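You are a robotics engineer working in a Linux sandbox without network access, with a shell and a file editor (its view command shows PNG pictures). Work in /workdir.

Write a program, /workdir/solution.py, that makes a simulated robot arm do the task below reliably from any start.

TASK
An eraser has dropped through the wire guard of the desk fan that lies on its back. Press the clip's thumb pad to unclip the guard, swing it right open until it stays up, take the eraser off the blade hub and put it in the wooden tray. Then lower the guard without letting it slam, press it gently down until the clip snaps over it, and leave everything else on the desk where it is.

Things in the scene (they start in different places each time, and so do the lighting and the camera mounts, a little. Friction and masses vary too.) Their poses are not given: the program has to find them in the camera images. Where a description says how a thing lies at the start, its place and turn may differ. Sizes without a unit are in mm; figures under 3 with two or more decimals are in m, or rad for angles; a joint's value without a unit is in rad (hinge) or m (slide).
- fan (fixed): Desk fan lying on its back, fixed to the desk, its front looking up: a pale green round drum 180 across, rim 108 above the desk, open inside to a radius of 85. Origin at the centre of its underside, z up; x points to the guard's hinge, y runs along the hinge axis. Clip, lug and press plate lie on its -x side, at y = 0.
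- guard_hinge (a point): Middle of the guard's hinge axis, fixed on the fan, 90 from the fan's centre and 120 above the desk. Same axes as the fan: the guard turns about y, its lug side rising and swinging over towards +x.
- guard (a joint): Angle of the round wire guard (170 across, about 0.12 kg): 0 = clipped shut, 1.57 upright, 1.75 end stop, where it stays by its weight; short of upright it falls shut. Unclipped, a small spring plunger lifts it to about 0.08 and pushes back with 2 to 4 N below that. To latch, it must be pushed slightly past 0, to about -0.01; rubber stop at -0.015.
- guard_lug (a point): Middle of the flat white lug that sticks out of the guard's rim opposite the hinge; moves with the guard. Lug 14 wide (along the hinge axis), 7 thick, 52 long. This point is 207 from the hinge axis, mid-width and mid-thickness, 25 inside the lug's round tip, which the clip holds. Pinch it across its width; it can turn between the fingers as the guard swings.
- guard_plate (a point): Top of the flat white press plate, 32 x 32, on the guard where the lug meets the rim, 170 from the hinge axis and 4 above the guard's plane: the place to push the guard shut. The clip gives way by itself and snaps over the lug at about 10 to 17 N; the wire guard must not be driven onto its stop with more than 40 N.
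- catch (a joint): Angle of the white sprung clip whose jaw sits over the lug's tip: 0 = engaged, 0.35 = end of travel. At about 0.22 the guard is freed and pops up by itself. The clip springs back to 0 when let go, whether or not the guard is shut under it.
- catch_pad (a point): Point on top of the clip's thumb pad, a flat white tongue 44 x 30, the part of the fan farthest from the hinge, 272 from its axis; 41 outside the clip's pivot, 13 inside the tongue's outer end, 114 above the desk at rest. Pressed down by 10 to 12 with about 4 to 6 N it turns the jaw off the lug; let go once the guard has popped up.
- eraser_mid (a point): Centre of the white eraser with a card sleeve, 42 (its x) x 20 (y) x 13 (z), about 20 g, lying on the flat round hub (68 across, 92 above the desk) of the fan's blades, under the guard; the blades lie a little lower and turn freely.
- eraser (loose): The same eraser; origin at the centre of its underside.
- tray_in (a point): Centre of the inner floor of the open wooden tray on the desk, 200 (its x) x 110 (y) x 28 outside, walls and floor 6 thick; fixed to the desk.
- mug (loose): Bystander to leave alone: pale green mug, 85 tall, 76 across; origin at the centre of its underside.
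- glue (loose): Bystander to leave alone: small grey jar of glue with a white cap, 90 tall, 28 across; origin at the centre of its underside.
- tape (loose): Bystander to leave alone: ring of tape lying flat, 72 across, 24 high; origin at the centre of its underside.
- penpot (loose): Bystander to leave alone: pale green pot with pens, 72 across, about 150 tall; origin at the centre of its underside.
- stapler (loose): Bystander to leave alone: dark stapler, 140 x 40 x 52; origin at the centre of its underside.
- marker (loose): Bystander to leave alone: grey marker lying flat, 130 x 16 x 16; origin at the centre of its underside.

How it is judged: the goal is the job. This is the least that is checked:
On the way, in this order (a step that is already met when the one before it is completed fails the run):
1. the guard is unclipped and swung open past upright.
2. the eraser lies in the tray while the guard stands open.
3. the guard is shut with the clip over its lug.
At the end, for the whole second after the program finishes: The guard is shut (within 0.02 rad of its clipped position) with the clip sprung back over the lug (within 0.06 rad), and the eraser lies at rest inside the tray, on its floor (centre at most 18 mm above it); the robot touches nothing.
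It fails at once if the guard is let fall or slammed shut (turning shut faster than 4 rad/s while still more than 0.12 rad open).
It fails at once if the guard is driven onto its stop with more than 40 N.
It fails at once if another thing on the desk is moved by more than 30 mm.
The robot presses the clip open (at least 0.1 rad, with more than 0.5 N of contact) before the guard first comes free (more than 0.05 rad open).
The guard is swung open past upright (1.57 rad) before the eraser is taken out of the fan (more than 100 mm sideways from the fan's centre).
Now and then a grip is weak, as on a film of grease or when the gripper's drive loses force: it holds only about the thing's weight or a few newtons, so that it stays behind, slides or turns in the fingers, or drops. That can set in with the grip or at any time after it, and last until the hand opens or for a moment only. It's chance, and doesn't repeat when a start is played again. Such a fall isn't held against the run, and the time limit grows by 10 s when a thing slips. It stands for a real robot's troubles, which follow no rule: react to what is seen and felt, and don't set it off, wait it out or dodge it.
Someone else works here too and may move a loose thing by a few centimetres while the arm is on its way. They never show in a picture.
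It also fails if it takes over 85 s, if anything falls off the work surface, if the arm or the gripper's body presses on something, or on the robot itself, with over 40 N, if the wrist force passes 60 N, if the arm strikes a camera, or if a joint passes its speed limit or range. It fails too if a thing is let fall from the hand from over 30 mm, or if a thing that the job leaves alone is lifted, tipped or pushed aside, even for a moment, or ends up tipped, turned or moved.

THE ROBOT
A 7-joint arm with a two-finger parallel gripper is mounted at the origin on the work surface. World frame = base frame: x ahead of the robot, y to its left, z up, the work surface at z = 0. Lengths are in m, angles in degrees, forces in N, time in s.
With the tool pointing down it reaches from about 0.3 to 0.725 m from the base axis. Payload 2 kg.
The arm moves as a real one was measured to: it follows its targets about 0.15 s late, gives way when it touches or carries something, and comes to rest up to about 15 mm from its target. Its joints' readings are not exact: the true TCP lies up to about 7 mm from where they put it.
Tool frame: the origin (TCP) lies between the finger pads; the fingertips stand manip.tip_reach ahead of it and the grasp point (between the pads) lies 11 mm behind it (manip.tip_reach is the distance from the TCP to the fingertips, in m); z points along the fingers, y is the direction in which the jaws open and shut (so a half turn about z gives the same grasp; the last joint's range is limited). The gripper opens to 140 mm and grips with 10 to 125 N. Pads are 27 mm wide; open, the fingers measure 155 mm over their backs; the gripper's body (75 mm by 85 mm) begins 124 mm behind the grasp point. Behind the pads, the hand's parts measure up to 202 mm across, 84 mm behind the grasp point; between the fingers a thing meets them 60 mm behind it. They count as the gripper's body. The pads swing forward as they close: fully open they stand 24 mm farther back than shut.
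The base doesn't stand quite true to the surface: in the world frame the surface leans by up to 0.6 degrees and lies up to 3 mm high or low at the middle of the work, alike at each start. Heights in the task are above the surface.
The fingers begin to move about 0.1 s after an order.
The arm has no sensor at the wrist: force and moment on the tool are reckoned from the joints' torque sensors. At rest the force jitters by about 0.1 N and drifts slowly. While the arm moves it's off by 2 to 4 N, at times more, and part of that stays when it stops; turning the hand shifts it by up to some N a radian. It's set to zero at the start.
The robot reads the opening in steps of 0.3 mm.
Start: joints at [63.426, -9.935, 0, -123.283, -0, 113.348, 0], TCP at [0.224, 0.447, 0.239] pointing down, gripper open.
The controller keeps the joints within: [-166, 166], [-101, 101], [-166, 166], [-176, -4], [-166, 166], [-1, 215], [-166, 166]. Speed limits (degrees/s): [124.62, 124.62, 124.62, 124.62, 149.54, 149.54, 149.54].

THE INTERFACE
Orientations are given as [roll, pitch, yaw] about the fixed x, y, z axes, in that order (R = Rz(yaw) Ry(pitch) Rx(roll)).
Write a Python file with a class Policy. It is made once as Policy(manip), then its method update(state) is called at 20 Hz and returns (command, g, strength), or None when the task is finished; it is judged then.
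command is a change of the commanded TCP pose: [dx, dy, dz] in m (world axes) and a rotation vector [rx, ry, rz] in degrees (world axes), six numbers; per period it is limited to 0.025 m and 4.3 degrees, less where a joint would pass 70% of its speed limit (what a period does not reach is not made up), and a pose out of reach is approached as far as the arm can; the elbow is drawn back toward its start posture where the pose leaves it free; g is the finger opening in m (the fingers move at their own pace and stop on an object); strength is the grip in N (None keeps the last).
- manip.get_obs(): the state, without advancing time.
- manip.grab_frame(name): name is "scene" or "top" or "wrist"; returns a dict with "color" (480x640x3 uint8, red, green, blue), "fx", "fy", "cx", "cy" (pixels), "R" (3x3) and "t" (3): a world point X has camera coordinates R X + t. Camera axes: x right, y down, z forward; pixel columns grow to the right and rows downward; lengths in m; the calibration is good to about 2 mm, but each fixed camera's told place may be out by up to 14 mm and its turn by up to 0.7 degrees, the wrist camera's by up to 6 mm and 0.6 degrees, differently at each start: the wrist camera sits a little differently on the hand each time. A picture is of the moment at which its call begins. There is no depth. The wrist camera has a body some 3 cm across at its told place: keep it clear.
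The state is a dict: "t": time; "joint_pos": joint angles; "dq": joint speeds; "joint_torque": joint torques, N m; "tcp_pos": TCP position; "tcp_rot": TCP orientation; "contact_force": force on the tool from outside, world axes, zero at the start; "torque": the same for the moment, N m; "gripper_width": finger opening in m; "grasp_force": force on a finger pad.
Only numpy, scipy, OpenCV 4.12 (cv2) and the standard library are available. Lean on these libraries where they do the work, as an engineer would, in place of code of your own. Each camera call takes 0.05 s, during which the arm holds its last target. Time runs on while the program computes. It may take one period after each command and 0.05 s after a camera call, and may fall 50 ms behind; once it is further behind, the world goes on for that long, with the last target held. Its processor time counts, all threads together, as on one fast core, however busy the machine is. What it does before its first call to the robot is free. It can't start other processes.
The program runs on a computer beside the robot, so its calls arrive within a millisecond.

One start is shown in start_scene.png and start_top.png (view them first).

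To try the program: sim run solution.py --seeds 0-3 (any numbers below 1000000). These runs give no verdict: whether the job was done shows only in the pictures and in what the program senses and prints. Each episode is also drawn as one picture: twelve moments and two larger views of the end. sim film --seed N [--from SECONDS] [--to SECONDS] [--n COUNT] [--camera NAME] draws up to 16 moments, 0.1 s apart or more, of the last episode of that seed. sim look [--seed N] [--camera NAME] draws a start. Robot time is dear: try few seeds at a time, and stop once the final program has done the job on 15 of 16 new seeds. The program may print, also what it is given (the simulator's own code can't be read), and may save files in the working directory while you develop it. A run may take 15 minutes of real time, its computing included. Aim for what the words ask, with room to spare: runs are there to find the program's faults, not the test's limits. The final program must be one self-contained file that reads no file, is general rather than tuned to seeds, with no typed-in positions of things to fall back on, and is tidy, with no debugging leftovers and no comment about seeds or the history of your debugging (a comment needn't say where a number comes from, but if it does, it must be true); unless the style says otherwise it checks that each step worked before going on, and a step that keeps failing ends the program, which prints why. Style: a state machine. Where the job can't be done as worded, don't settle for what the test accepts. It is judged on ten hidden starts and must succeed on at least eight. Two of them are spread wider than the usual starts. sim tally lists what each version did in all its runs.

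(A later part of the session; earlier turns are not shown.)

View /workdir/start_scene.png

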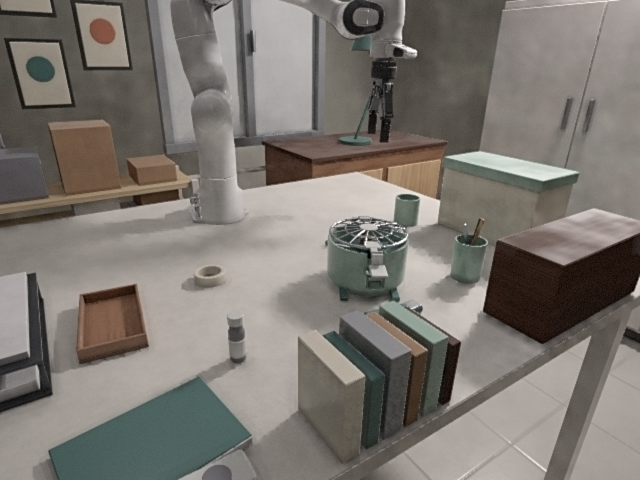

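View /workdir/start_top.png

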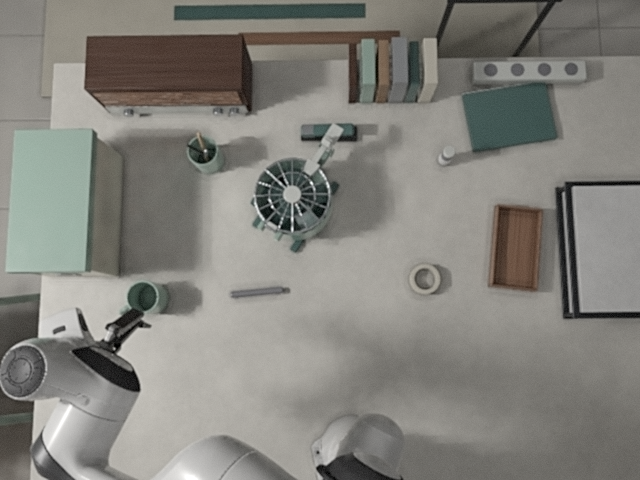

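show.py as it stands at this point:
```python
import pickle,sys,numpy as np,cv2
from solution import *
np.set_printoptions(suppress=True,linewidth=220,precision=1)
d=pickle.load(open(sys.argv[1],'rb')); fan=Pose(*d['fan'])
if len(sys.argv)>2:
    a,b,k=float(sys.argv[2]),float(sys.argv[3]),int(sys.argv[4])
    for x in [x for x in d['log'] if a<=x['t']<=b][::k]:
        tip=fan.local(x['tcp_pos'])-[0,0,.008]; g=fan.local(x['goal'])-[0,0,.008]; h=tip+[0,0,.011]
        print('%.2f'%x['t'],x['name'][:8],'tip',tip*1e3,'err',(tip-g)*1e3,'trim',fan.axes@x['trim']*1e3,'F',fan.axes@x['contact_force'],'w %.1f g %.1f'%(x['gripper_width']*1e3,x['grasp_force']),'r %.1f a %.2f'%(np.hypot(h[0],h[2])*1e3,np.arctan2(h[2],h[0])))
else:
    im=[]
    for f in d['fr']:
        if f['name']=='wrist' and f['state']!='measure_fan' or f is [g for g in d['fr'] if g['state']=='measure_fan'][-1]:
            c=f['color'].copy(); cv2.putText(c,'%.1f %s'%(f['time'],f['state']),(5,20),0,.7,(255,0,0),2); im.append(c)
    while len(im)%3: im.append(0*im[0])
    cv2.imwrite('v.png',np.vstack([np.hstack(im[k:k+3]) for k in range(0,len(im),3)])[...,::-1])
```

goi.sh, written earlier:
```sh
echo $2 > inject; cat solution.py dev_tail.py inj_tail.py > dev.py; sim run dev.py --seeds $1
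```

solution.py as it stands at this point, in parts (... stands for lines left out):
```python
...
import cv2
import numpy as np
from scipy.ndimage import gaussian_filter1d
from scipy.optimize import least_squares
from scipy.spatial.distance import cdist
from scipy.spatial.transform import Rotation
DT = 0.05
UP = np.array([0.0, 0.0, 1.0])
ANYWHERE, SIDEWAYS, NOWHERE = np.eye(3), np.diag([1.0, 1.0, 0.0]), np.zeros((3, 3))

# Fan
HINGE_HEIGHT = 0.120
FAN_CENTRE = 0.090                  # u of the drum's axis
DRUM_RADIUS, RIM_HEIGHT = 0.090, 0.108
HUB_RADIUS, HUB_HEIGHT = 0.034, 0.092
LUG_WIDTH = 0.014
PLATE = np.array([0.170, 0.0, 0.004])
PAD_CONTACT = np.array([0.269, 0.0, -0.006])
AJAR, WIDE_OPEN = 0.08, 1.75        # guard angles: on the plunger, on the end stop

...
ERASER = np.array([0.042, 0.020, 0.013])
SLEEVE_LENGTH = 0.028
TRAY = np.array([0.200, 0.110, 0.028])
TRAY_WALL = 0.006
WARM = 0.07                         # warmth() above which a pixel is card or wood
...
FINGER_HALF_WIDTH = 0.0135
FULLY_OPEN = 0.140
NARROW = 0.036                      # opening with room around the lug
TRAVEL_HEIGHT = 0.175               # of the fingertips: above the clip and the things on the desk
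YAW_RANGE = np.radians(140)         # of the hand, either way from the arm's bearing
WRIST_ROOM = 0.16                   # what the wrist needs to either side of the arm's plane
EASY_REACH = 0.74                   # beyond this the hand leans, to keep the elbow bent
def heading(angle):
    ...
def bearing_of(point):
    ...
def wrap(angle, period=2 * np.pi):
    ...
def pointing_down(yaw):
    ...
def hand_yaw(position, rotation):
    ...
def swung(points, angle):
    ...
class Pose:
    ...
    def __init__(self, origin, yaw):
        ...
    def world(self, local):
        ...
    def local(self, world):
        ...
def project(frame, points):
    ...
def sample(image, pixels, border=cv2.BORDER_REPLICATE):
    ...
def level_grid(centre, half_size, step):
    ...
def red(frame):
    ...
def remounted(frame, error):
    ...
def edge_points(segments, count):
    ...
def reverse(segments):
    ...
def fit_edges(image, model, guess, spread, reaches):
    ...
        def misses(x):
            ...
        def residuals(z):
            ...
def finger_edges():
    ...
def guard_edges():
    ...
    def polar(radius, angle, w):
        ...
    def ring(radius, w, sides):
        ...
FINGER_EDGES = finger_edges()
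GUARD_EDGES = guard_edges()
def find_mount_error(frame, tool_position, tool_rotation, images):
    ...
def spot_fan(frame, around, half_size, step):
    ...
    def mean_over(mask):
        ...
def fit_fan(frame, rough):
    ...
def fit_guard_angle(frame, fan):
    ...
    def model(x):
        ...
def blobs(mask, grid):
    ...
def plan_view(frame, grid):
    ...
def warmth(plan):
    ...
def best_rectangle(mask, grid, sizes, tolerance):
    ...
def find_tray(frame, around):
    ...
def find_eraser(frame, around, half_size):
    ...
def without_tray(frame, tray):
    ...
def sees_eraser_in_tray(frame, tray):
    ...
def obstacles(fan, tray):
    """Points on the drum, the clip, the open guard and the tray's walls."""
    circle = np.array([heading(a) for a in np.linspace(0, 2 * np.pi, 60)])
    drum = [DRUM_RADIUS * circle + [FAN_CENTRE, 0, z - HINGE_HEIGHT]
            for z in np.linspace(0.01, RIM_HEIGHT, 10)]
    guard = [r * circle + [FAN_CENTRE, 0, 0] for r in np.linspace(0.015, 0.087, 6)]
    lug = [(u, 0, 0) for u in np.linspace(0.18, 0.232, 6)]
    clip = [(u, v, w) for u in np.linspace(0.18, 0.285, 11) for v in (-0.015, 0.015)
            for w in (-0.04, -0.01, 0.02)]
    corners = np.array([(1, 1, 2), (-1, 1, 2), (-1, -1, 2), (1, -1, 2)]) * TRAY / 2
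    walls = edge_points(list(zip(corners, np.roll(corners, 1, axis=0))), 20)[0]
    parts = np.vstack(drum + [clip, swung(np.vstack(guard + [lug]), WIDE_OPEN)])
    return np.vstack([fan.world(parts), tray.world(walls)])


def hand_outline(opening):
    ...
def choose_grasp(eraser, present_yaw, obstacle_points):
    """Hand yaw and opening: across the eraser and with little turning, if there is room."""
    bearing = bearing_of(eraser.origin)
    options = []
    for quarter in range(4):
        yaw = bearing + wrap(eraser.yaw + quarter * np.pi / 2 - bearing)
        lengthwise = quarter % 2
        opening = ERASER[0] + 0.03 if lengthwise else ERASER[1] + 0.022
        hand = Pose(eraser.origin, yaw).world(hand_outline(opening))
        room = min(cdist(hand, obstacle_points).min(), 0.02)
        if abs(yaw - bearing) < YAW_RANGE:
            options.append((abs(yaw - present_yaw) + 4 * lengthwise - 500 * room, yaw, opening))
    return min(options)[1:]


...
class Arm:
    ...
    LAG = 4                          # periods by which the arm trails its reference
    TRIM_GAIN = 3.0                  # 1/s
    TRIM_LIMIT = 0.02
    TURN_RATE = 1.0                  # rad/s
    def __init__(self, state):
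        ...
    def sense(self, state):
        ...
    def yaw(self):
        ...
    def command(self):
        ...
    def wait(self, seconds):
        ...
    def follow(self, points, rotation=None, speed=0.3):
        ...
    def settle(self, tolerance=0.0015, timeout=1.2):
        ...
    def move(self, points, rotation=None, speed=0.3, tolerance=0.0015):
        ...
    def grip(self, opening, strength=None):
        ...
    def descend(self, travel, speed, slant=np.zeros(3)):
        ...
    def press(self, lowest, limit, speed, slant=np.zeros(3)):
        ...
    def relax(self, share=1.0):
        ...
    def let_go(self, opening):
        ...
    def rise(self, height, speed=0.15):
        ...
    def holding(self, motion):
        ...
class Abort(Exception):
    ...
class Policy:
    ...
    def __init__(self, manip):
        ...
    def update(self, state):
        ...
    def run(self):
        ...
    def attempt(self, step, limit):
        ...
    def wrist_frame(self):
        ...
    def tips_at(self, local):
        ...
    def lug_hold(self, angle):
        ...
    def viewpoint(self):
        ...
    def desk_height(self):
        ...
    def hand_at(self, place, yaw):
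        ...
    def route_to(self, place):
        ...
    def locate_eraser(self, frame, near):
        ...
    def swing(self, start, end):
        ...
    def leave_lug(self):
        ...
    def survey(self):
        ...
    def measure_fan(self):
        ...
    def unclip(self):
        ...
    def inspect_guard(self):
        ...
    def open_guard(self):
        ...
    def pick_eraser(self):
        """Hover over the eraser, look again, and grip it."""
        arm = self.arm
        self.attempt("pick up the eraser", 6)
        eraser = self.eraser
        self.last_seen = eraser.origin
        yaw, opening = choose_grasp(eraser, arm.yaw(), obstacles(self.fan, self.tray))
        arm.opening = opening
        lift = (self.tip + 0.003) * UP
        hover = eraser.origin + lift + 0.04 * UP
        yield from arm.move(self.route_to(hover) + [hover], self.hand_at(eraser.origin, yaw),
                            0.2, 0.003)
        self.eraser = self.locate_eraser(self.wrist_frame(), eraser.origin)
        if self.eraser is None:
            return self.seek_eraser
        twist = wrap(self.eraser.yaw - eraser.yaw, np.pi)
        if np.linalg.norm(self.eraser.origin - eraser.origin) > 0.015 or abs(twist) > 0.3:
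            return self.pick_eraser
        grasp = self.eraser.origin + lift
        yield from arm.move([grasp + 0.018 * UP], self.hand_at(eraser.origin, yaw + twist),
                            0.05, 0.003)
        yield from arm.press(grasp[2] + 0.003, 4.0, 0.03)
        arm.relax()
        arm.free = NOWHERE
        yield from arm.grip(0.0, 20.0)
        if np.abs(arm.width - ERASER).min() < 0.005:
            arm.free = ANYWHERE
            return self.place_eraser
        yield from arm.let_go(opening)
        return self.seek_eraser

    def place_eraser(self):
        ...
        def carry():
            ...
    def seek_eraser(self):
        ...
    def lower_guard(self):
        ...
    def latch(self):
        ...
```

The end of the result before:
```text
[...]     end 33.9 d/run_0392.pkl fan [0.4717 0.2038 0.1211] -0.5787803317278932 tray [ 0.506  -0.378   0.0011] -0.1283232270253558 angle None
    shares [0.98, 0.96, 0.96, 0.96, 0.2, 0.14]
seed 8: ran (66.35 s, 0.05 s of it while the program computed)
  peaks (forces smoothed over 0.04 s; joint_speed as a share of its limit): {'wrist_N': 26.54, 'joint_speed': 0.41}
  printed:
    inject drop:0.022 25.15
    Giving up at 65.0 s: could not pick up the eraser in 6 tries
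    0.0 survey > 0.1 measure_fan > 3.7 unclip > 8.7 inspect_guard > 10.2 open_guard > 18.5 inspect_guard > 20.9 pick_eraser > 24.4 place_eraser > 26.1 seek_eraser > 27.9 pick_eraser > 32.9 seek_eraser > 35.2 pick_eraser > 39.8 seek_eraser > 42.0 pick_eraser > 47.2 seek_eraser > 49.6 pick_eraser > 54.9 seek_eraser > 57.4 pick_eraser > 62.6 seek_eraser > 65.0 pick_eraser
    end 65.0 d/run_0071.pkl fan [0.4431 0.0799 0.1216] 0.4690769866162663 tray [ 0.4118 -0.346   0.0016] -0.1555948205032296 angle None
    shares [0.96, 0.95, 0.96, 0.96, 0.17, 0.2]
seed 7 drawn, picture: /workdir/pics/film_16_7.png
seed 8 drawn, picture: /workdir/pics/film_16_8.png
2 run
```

```bash
cd /workdir; python3 show.py d/run_0392.pkl; cp v.png v2.png; python3 show.py d/run_0071.pkl; python3 -c "
import cv2; a=cv2.imread('v.png'); cv2.imwrite('v.png',a[480:1440]); a=cv2.imread('v2.png'); cv2.imwrite('v2.png',a[480:])"; python3 show.py d/run_0071.pkl 31 33.4 3
```

View /workdir/v.png

View /workdir/v2.png

```text
31.00 pick_era tip [105.1 -56.  -13.1] err [ 2.8 -1.8  3.9] trim [ 1.5 -1.7 -6.8] F [-0.4 -0.4 10.4] w 42.0 g 5.4 r 105.1 a -0.02
31.15 pick_era tip [105.  -55.9 -13.3] err [ 2.7 -1.7  3.7] trim [ 0.3 -0.9 -8.5] F [-0.1 -0.6 11.5] w 42.0 g 5.9 r 105.0 a -0.02
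31.30 pick_era tip [104.9 -55.8 -13.6] err [ 2.5 -1.6  3.4] trim [ -0.9  -0.2 -10.1] F [-0.  -0.7 12.7] w 42.0 g 6.5 r 104.9 a -0.02
31.45 pick_era tip [104.8 -55.8 -13.8] err [ 2.4 -1.5  3.2] trim [ -2.    0.5 -11.6] F [ 0.1 -1.1 13.6] w 42.0 g 7.0 r 104.9 a -0.03
31.60 pick_era tip [104.7 -55.7 -14. ] err [ 2.4 -1.4  3. ] trim [ -3.1   1.2 -12.9] F [ 0.5 -1.2 14.8] w 42.0 g 7.5 r 104.8 a -0.03
31.75 pick_era tip [104.6 -55.6 -14.2] err [ 2.3 -1.4  4.3] trim [ -4.1   1.8 -13.8] F [ 0.8 -1.3 15.5] w 42.0 g 7.9 r 104.7 a -0.03
31.90 pick_era tip [104.6 -55.6 -14.5] err [ 2.2 -1.3  8.5] trim [ -5.1   2.4 -13.8] F [ 0.5 -1.6 17.5] w 42.0 g 9.0 r 104.6 a -0.03
32.05 pick_era tip [104.5 -55.5 -15. ] err [-0.   0.  -0.1] trim [0. 0. 0.] F [ 0.  -1.4 21.2] w 42.0 g 10.8 r 104.6 a -0.04
32.20 pick_era tip [105.5 -56.  -13.9] err [ 1.  -0.5  0.9] trim [0. 0. 0.] F [ 1.3 -0.5 -0.5] w 19.7 g 0.0 r 105.5 a -0.03
32.35 pick_era tip [105.3 -55.1 -15.1] err [ 0.5  0.2 -0.2] trim [0. 0. 0.] F [ 1.2 -0.4 -0.6] w 0.0 g 0.0 r 105.4 a -0.04
32.50 pick_era tip [105.2 -55.1 -15.4] err [-0. -0. -0.] trim [0. 0. 0.] F [ 0.9 -0.7 -0.5] w 0.0 g 0.0 r 105.3 a -0.04
32.65 pick_era tip [105.3 -54.9 -15.5] err [ 0.   0.2 -0.1] trim [0. 0. 0.] F [ 0.7 -0.5 -0.6] w 9.9 g 0.0 r 105.4 a -0.04
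32.80 pick_era tip [104.9 -54.4 -15.8] err [-0.3  0.7 -0.4] trim [0. 0. 0.] F [-0.9  1.1 -0.4] w 41.7 g 1.2 r 105.0 a -0.05
32.95 seek_era tip [104.8 -54.1 -16. ] err [-0.4  1.  -2.8] trim [ 0.2 -0.5  0.3] F [-0.8  0.3  0.1] w 42.0 g 0.9 r 104.9 a -0.05
33.10 seek_era tip [104.8 -54.1 -16. ] err [ -0.4   1.  -14.6] trim [ 0.4 -1.   0.7] F [-0.8  0.6 -0.1] w 42.0 g 1.0 r 104.9 a -0.05
33.25 seek_era tip [105.4 -54.3 -13.4] err [  0.2   0.8 -31.4] trim [ 0.4 -1.1  1. ] F [-1.2  0.6 -3.6] w 42.0 g 1.0 r 105.4 a -0.02
33.40 seek_era tip [112.  -58.    4.6] err [  6.8  -2.9 -31.2] trim [ 0.4 -1.1  1. ] F [ 0.9 -0.3 -1.3] w 42.0 g 0.0 r 113.1 a 0.14
```

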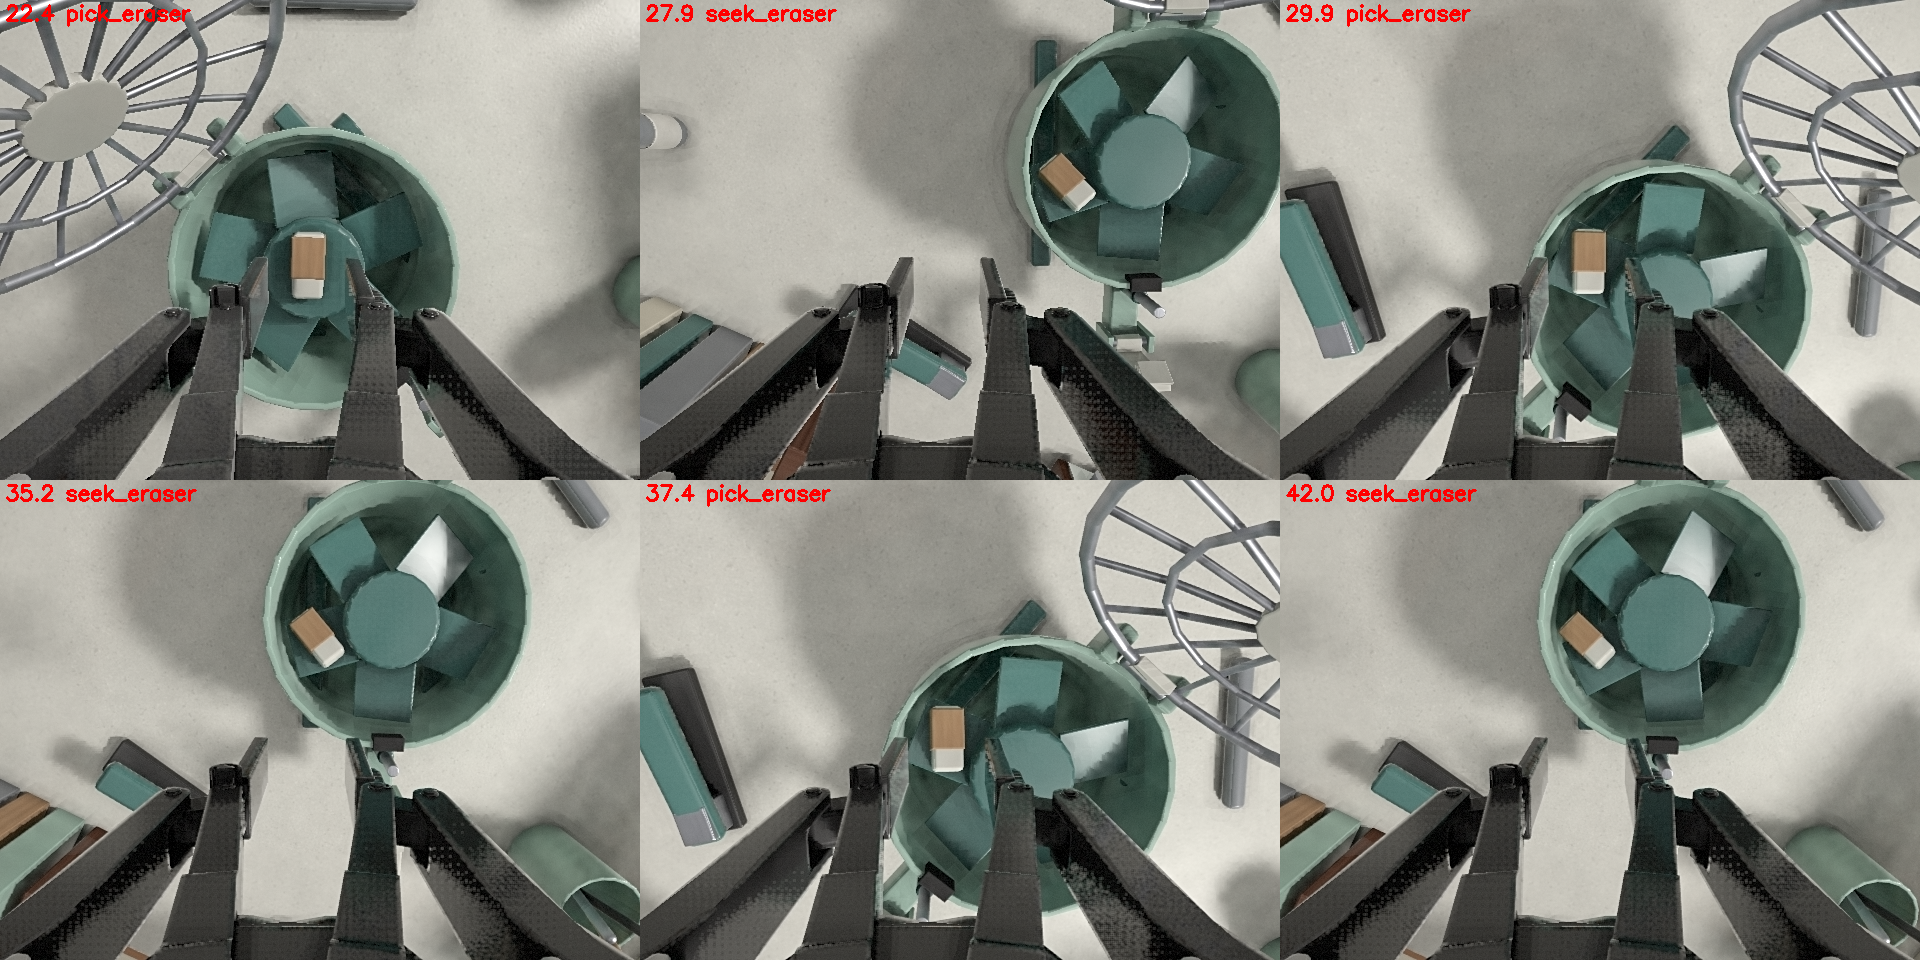

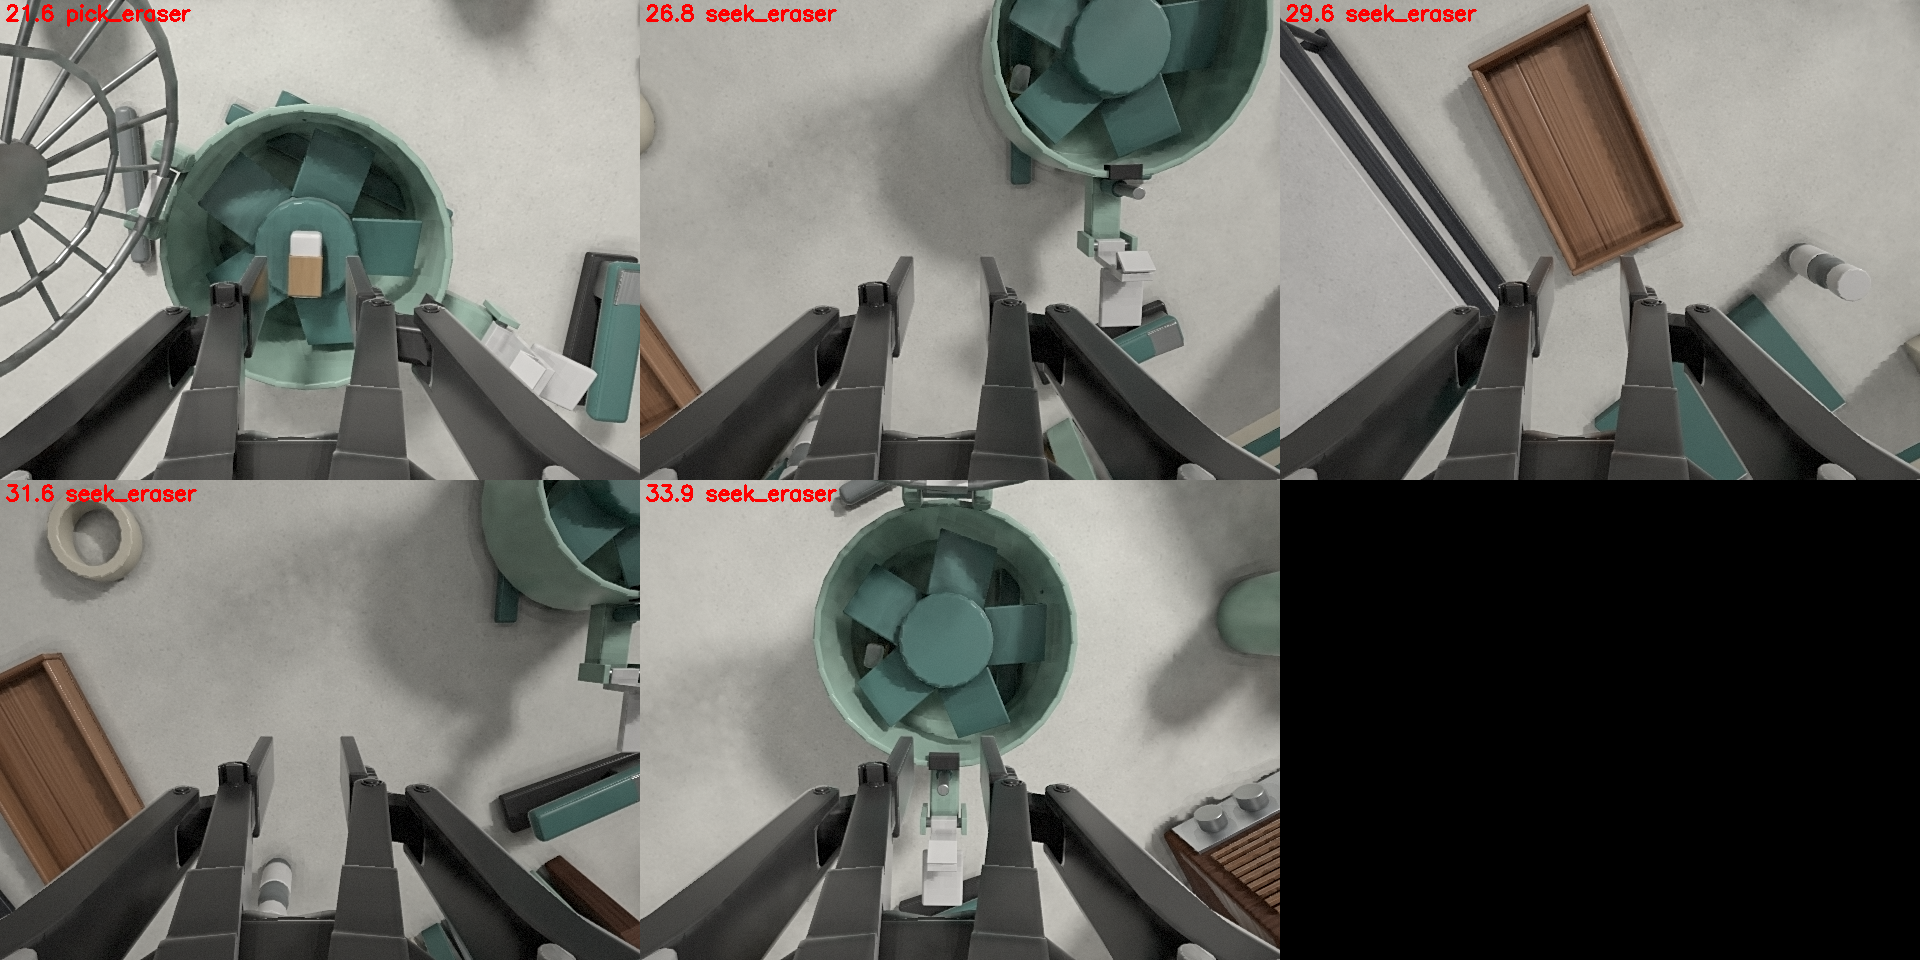

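```bash
cd /workdir; python3 - <<'E'
s=open('solution.py').read()
def rep(a,b):
    global s
    assert a in s,a
    s=s.replace(a,b)
a=s.index('    options = []\n'); b=s.index('    return min(options)[1:]')
s=s[:a]+'''    options = []
    for quarter, tight in product(range(4), (False, True)):
        yaw = bearing + wrap(eraser.yaw + quarter * np.pi / 2 - bearing)
        if abs(yaw - bearing) > YAW_RANGE:
            continue
        lengthwise = quarter % 2
        opening = (ERASER[0] + 0.008 if lengthwise else ERASER[1]) + (0.010 if tight else 0.022)
        hand = Pose(eraser.origin, yaw).world(hand_outline(opening))
        room = min(cdist(hand, obstacle_points).min(), 0.016)
        cost = abs(yaw - present_yaw) + 4 * lengthwise + 2 * tight - 800 * room
        options.append((cost, yaw, opening))
'''+s[b:]
rep("import cv2\n","from itertools import product\n\nimport cv2\n")
rep("DRUM_RADIUS, RIM_HEIGHT = 0.090, 0.108","DRUM_RADIUS, RIM_HEIGHT = 0.0875, 0.108     # middle of the wall")
rep("np.linspace(0, 2 * np.pi, 60)","np.linspace(0, 2 * np.pi, 120)")
rep("for z in np.linspace(0.01, RIM_HEIGHT, 10)]","for z in np.linspace(0.01, RIM_HEIGHT, 15)]")
rep("arm.move([grasp + 0.018 * UP], self.hand_at(eraser.origin, yaw + twist),\n                            0.05, 0.003)","arm.move([grasp + 0.032 * UP], self.hand_at(eraser.origin, yaw + twist),\n                            0.05, 0.003)")
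rep("hover = eraser.origin + lift + 0.04 * UP","hover = eraser.origin + lift + 0.045 * UP")
open('solution.py','w').write(s)
E
bash goi.sh 8 "drop:0.022"
```

```text
seed 8: ran (59.1 s)
  peaks (forces smoothed over 0.04 s; joint_speed as a share of its limit): {'wrist_N': 18.27, 'joint_speed': 0.42}
  printed:
    inject drop:0.022 25.45
    Giving up at 57.8 s: the eraser is not to be seen in the fan, in the tray or between them
    0.0 survey > 0.1 measure_fan > 3.6 unclip > 8.7 inspect_guard > 10.2 open_guard > 18.4 inspect_guard > 20.9 pick_eraser > 24.7 place_eraser > 26.4 seek_eraser > 28.2 pick_eraser > 33.0 seek_eraser > 35.6 pick_eraser > 40.7 seek_eraser > 43.1 pick_eraser > 48.1 seek_eraser
    end 57.8 d/run_0071.pkl fan [0.4431 0.0799 0.1215] 0.469098193103735 tray [ 0.4118 -0.346   0.0015] -0.1555948205032296 angle None
    shares [0.97, 0.95, 0.97, 0.96, 0.16, 0.23]
seed 8 drawn, picture: /workdir/pics/film_17_8.png
1 run
```

```bash
cd /workdir; python3 show.py d/run_0071.pkl; python3 -c "
import cv2; a=cv2.imread('v.png'); cv2.imwrite('v.png',a[480:1920])"; python3 show.py d/run_0071.pkl 31 33.2 2;python3 show.py d/run_0071.pkl 39 40.8 2; python3 show.py d/run_0071.pkl 46.5 48.2 2
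```

View /workdir/v.png

```text
31.00 pick_era tip [107.4 -60.2  -4.8] err [ 2.  -0.9  5.7] trim [ 3.7 -3.9 -0.8] F [ 1.1 -0.4 -0.2] w 72.1 g 0.0 r 107.5 a 0.06
31.10 pick_era tip [106.3 -59.8  -6.9] err [ 1.  -0.6  6.6] trim [ 3.3 -3.7 -0.8] F [ 1.3 -0.3 -0.2] w 72.1 g 0.0 r 106.4 a 0.04
31.20 pick_era tip [105.1 -59.4 -10. ] err [-0.3 -0.1  6.5] trim [ 3.3 -3.6 -0.8] F [ 0.8 -0.1 -0.6] w 72.1 g 0.0 r 105.1 a 0.01
31.30 pick_era tip [104.3 -59.1 -13.3] err [-1.   0.1  6.2] trim [ 3.5 -3.6 -0.8] F [ 0.5 -0.1 -0.3] w 72.1 g 0.0 r 104.4 a -0.02
31.40 pick_era tip [104.3 -59.  -16.3] err [-1.1  0.2  6.2] trim [ 3.8 -3.7 -0.8] F [ 0.5 -0.3 -0.2] w 72.1 g 0.0 r 104.4 a -0.05
31.50 pick_era tip [104.5 -59.1 -19.2] err [-0.8  0.2  6.3] trim [ 4.1 -3.7 -0.8] F [ 0.8 -0.4 -0.2] w 72.1 g 0.0 r 104.8 a -0.08
31.60 pick_era tip [104.9 -59.1 -22.2] err [-0.5  0.1  6.3] trim [ 4.3 -3.8 -0.8] F [ 0.9 -0.1  0. ] w 72.1 g 0.0 r 105.5 a -0.11
31.70 pick_era tip [105.2 -59.2 -25.2] err [-0.1  0.   6.3] trim [ 4.3 -3.8 -0.8] F [1.3 0.1 0. ] w 72.1 g 0.0 r 106.1 a -0.13
31.80 pick_era tip [105.4 -59.3 -28.3] err [ 0.1 -0.1  6.2] trim [ 4.3 -3.8 -0.8] F [ 1.1 -0.3 -0.3] w 72.1 g 0.0 r 106.8 a -0.16
31.90 pick_era tip [105.5 -59.3 -31.4] err [ 0.2 -0.1  6.1] trim [ 4.3 -3.7 -0.8] F [ 0.9 -0.6 -0.5] w 72.1 g 0.0 r 107.5 a -0.19
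32.00 pick_era tip [105.5 -59.4 -34.2] err [ 0.  -0.  -1.3] trim [0. 0. 0.] F [-0.5 -0.5 12.2] w 72.1 g 7.9 r 108.0 a -0.22
32.10 pick_era tip [106.1 -57.9 -32.5] err [0.5 1.4 0.4] trim [0. 0. 0.] F [ 3.7 -8.1 -7.4] w 62.5 g 12.3 r 108.2 a -0.20
32.20 pick_era tip [114.2 -67.5 -29.9] err [ 8.6 -8.2  3. ] trim [0. 0. 0.] F [ 8.8 -9.3 -4.3] w 37.4 g 5.4 r 115.7 a -0.16
32.30 pick_era tip [121.8 -76.6 -29.2] err [ 16.3 -17.3   3.7] trim [0. 0. 0.] F [ 12.9 -13.9  -5.6] w 12.4 g 8.7 r 123.1 a -0.15
32.40 pick_era tip [123.4 -78.4 -29.2] err [ 11.9 -12.7   2.4] trim [0. 0. 0.] F [ 5.3 -9.6  2.4] w 7.8 g 18.5 r 124.8 a -0.15
32.50 pick_era tip [123.4 -78.4 -29.2] err [0. 0. 0.] trim [0. 0. 0.] F [ 5.6 -8.5  2.2] w 7.8 g 18.5 r 124.7 a -0.15
32.60 pick_era tip [123.8 -79.1 -28.9] err [ 0.4 -0.7  0.3] trim [0. 0. 0.] F [ 2.3 -1.  -1.5] w 7.6 g 18.2 r 125.1 a -0.14
32.70 pick_era tip [123.8 -79.3 -29.2] err [ 0.4 -0.9  0. ] trim [0. 0. 0.] F [ 0.1  0.2 -0.6] w 17.5 g 0.0 r 125.1 a -0.15
32.80 pick_era tip [124.7 -79.7 -30. ] err [ 1.3 -1.3 -0.7] trim [0. 0. 0.] F [ 0.6  0.  -0.2] w 42.5 g 0.0 r 126.1 a -0.15
32.90 pick_era tip [125.1 -79.9 -30.7] err [ 1.7 -1.5 -1.5] trim [0. 0. 0.] F [-0.  -0.1 -0.4] w 67.6 g 0.0 r 126.6 a -0.16
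33.00 seek_era tip [125.  -79.9 -30.9] err [ 1.6 -1.5 -1.8] trim [-0.2  0.2  0.3] F [-0.1  0.2 -0.5] w 72.1 g 0.0 r 126.6 a -0.16
33.10 seek_era tip [124.9 -79.9 -30.8] err [ 1.5 -1.5 -3.8] trim [-0.7  0.7  0.7] F [ 0.   0.2 -0.5] w 72.1 g 0.0 r 126.5 a -0.16
33.20 seek_era tip [124.9 -79.9 -30.7] err [  1.5  -1.5 -10.3] trim [-1.1  1.1  1.2] F [ 0.   0.2 -0.6] w 72.1 g 0.0 r 126.4 a -0.16
39.00 pick_era tip [105.6 -59.4 -13.3] err [-1.4  0.4  6.2] trim [ 4.4 -0.6 -0.9] F [0.6 0.4 0.5] w 72.1 g 0.0 r 105.6 a -0.02
39.10 pick_era tip [105.6 -59.4 -16.3] err [-1.3  0.4  6.2] trim [ 4.8 -0.7 -0.9] F [0.7 0.4 1. ] w 72.1 g 0.0 r 105.8 a -0.05
39.20 pick_era tip [106.1 -59.5 -19.3] err [-0.9  0.3  6.2] trim [ 5.2 -0.8 -0.9] F [0.6 0.8 0.5] w 72.1 g 0.0 r 106.4 a -0.08
39.30 pick_era tip [106.5 -59.7 -22.3] err [-0.4  0.2  6.2] trim [ 5.3 -0.9 -0.9] F [0.6 0.7 0.3] w 72.1 g 0.0 r 107.1 a -0.11
39.40 pick_era tip [106.9 -59.8 -25.4] err [-0.   0.1  6.1] trim [ 5.3 -0.9 -0.9] F [0.5 1.  0.5] w 72.1 g 0.0 r 107.9 a -0.13
39.50 pick_era tip [107.2 -59.8 -28.5] err [0.2 0.  6. ] trim [ 5.3 -0.9 -0.9] F [0.5 0.7 0.3] w 72.1 g 0.0 r 108.6 a -0.16
39.60 pick_era tip [107.3 -59.8 -31.5] err [0.3 0.  6. ] trim [ 5.2 -0.9 -0.9] F [ 0.5  0.7 -0.1] w 72.1 g 0.0 r 109.2 a -0.19
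39.70 pick_era tip [107.4 -59.8 -33.5] err [ 0.1 -0.  -0.5] trim [0. 0. 0.] F [-1.3  0.9  6.2] w 72.1 g 2.7 r 109.7 a -0.21
39.80 pick_era tip [107.7 -58.1 -32.1] err [0.4 1.7 1. ] trim [0. 0. 0.] F [-2.2  1.9  0.5] w 62.2 g 8.7 r 109.8 a -0.19
39.90 pick_era tip [115.4 -67.  -29.7] err [ 8.1 -7.2  3.4] trim [0. 0. 0.] F [ 8.8 -7.  -3.7] w 37.4 g 4.7 r 116.9 a -0.16
40.00 pick_era tip [123.  -75.9 -29. ] err [ 15.7 -16.1   4. ] trim [0. 0. 0.] F [ 12.5 -13.6  -5.2] w 12.4 g 8.3 r 124.3 a -0.15
40.10 pick_era tip [124.8 -78.  -29. ] err [ 11.7 -12.1   2.7] trim [0. 0. 0.] F [ 4.5 -7.9  3.9] w 7.3 g 18.9 r 126.1 a -0.14
40.20 pick_era tip [124.8 -78.  -29. ] err [0. 0. 0.] trim [0. 0. 0.] F [ 4.4 -8.3  3.9] w 7.3 g 19.0 r 126.1 a -0.14
40.30 pick_era tip [125.1 -78.6 -28.7] err [ 0.3 -0.6  0.3] trim [0. 0. 0.] F [ 2.9 -2.1 -1.3] w 7.3 g 18.6 r 126.3 a -0.14
40.40 pick_era tip [125.1 -78.8 -29. ] err [ 0.3 -0.8  0. ] trim [0. 0. 0.] F [ 0.8 -0.4 -0.6] w 17.2 g 0.0 r 126.4 a -0.14
40.50 pick_era tip [126.  -79.3 -29.7] err [ 1.2 -1.4 -0.7] trim [0. 0. 0.] F [ 0.9 -0.1 -0.5] w 42.0 g 0.0 r 127.4 a -0.15
40.60 pick_era tip [126.4 -79.6 -30.4] err [ 1.6 -1.7 -1.4] trim [0. 0. 0.] F [ 1.1  0.  -0.3] w 67.0 g 0.0 r 127.9 a -0.15
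40.70 seek_era tip [126.3 -79.6 -30.6] err [ 1.5 -1.6 -1.8] trim [-0.2  0.2  0.2] F [ 0.8  0.1 -0.4] w 72.1 g 0.0 r 127.8 a -0.15
40.80 seek_era tip [126.2 -79.6 -30.5] err [ 1.4 -1.6 -3.7] trim [-0.6  0.7  0.7] F [ 1.   0.  -0.4] w 72.1 g 0.0 r 127.7 a -0.15
46.50 pick_era tip [106.7 -60.  -16.2] err [-1.6  0.2  6.3] trim [ 5.1  0.4 -0.9] F [ 0.7  0.7 -0.6] w 72.1 g 0.0 r 106.8 a -0.05
46.60 pick_era tip [107.  -60.  -19.2] err [-1.2  0.1  6.3] trim [ 5.5  0.4 -0.9] F [0.9 1.2 0.2] w 72.1 g 0.0 r 107.3 a -0.08
46.70 pick_era tip [107.6 -60.1 -22.2] err [-0.7  0.   6.3] trim [ 5.7  0.4 -0.9] F [1.5 1.  0.1] w 72.1 g 0.0 r 108.2 a -0.10
46.80 pick_era tip [108.1 -60.2 -25.4] err [-0.2 -0.1  6.1] trim [ 5.8  0.4 -0.9] F [1.2 0.8 0.2] w 72.1 g 0.0 r 109.0 a -0.13
46.90 pick_era tip [108.4 -60.3 -28.5] err [ 0.1 -0.1  6. ] trim [ 5.8  0.4 -0.9] F [1.3 1.1 0.1] w 72.1 g 0.0 r 109.8 a -0.16
47.00 pick_era tip [108.6 -60.3 -31.5] err [ 0.3 -0.1  6. ] trim [ 5.7  0.4 -0.9] F [1.5 1.  0.2] w 72.1 g 0.0 r 110.5 a -0.19
47.10 pick_era tip [108.7 -60.3 -33.5] err [ 0.1 -0.  -0.4] trim [0. 0. 0.] F [0.2 1.5 6.3] w 72.1 g 2.6 r 111.0 a -0.20
47.20 pick_era tip [108.8 -58.2 -32.1] err [0.2 2.1 1. ] trim [0. 0. 0.] F [-1.8  6.1  6.2] w 62.2 g 3.2 r 110.8 a -0.19
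47.30 pick_era tip [115.8 -66.4 -29.8] err [ 7.2 -6.1  3.3] trim [0. 0. 0.] F [ 8.7 -6.4 -1.9] w 37.4 g 4.3 r 117.3 a -0.16
47.40 pick_era tip [123.2 -75.6 -29.1] err [ 14.6 -15.2   3.9] trim [0. 0. 0.] F [ 11.5 -12.4  -5.3] w 12.4 g 7.9 r 124.5 a -0.15
47.50 pick_era tip [125.1 -77.9 -29.1] err [ 11.  -11.7   2.6] trim [0. 0. 0.] F [ 3.3 -6.4  4. ] w 6.6 g 19.3 r 126.4 a -0.14
47.60 pick_era tip [125.1 -77.9 -29.1] err [0. 0. 0.] trim [0. 0. 0.] F [ 3.3 -6.6  4.3] w 6.6 g 19.4 r 126.4 a -0.14
47.70 pick_era tip [125.4 -78.5 -28.8] err [ 0.3 -0.6  0.3] trim [0. 0. 0.] F [ 2.  -0.6 -1.1] w 6.6 g 18.9 r 126.7 a -0.14
47.80 pick_era tip [125.4 -78.7 -29.1] err [ 0.3 -0.8 -0. ] trim [0. 0. 0.] F [ 0.1  1.1 -0.6] w 16.4 g 0.0 r 126.7 a -0.14
47.90 pick_era tip [126.3 -79.2 -29.8] err [ 1.1 -1.3 -0.7] trim [0. 0. 0.] F [ 0.7  1.2 -0.3] w 41.5 g 0.0 r 127.7 a -0.15
48.00 pick_era tip [126.7 -79.4 -30.5] err [ 1.6 -1.6 -1.4] trim [0. 0. 0.] F [0.5 1.4 0.1] w 66.3 g 0.0 r 128.2 a -0.15
48.10 seek_era tip [126.6 -79.4 -30.7] err [ 1.5 -1.5 -1.7] trim [-0.2  0.2  0.2] F [ 0.3  1.5 -0.1] w 72.1 g 0.0 r 128.2 a -0.15
48.20 seek_era tip [126.6 -79.4 -30.6] err [ 1.5 -1.5 -3.7] trim [-0.7  0.7  0.7] F [ 0.4  1.5 -0.1] w 72.1 g 0.0 r 128.1 a -0.15
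```

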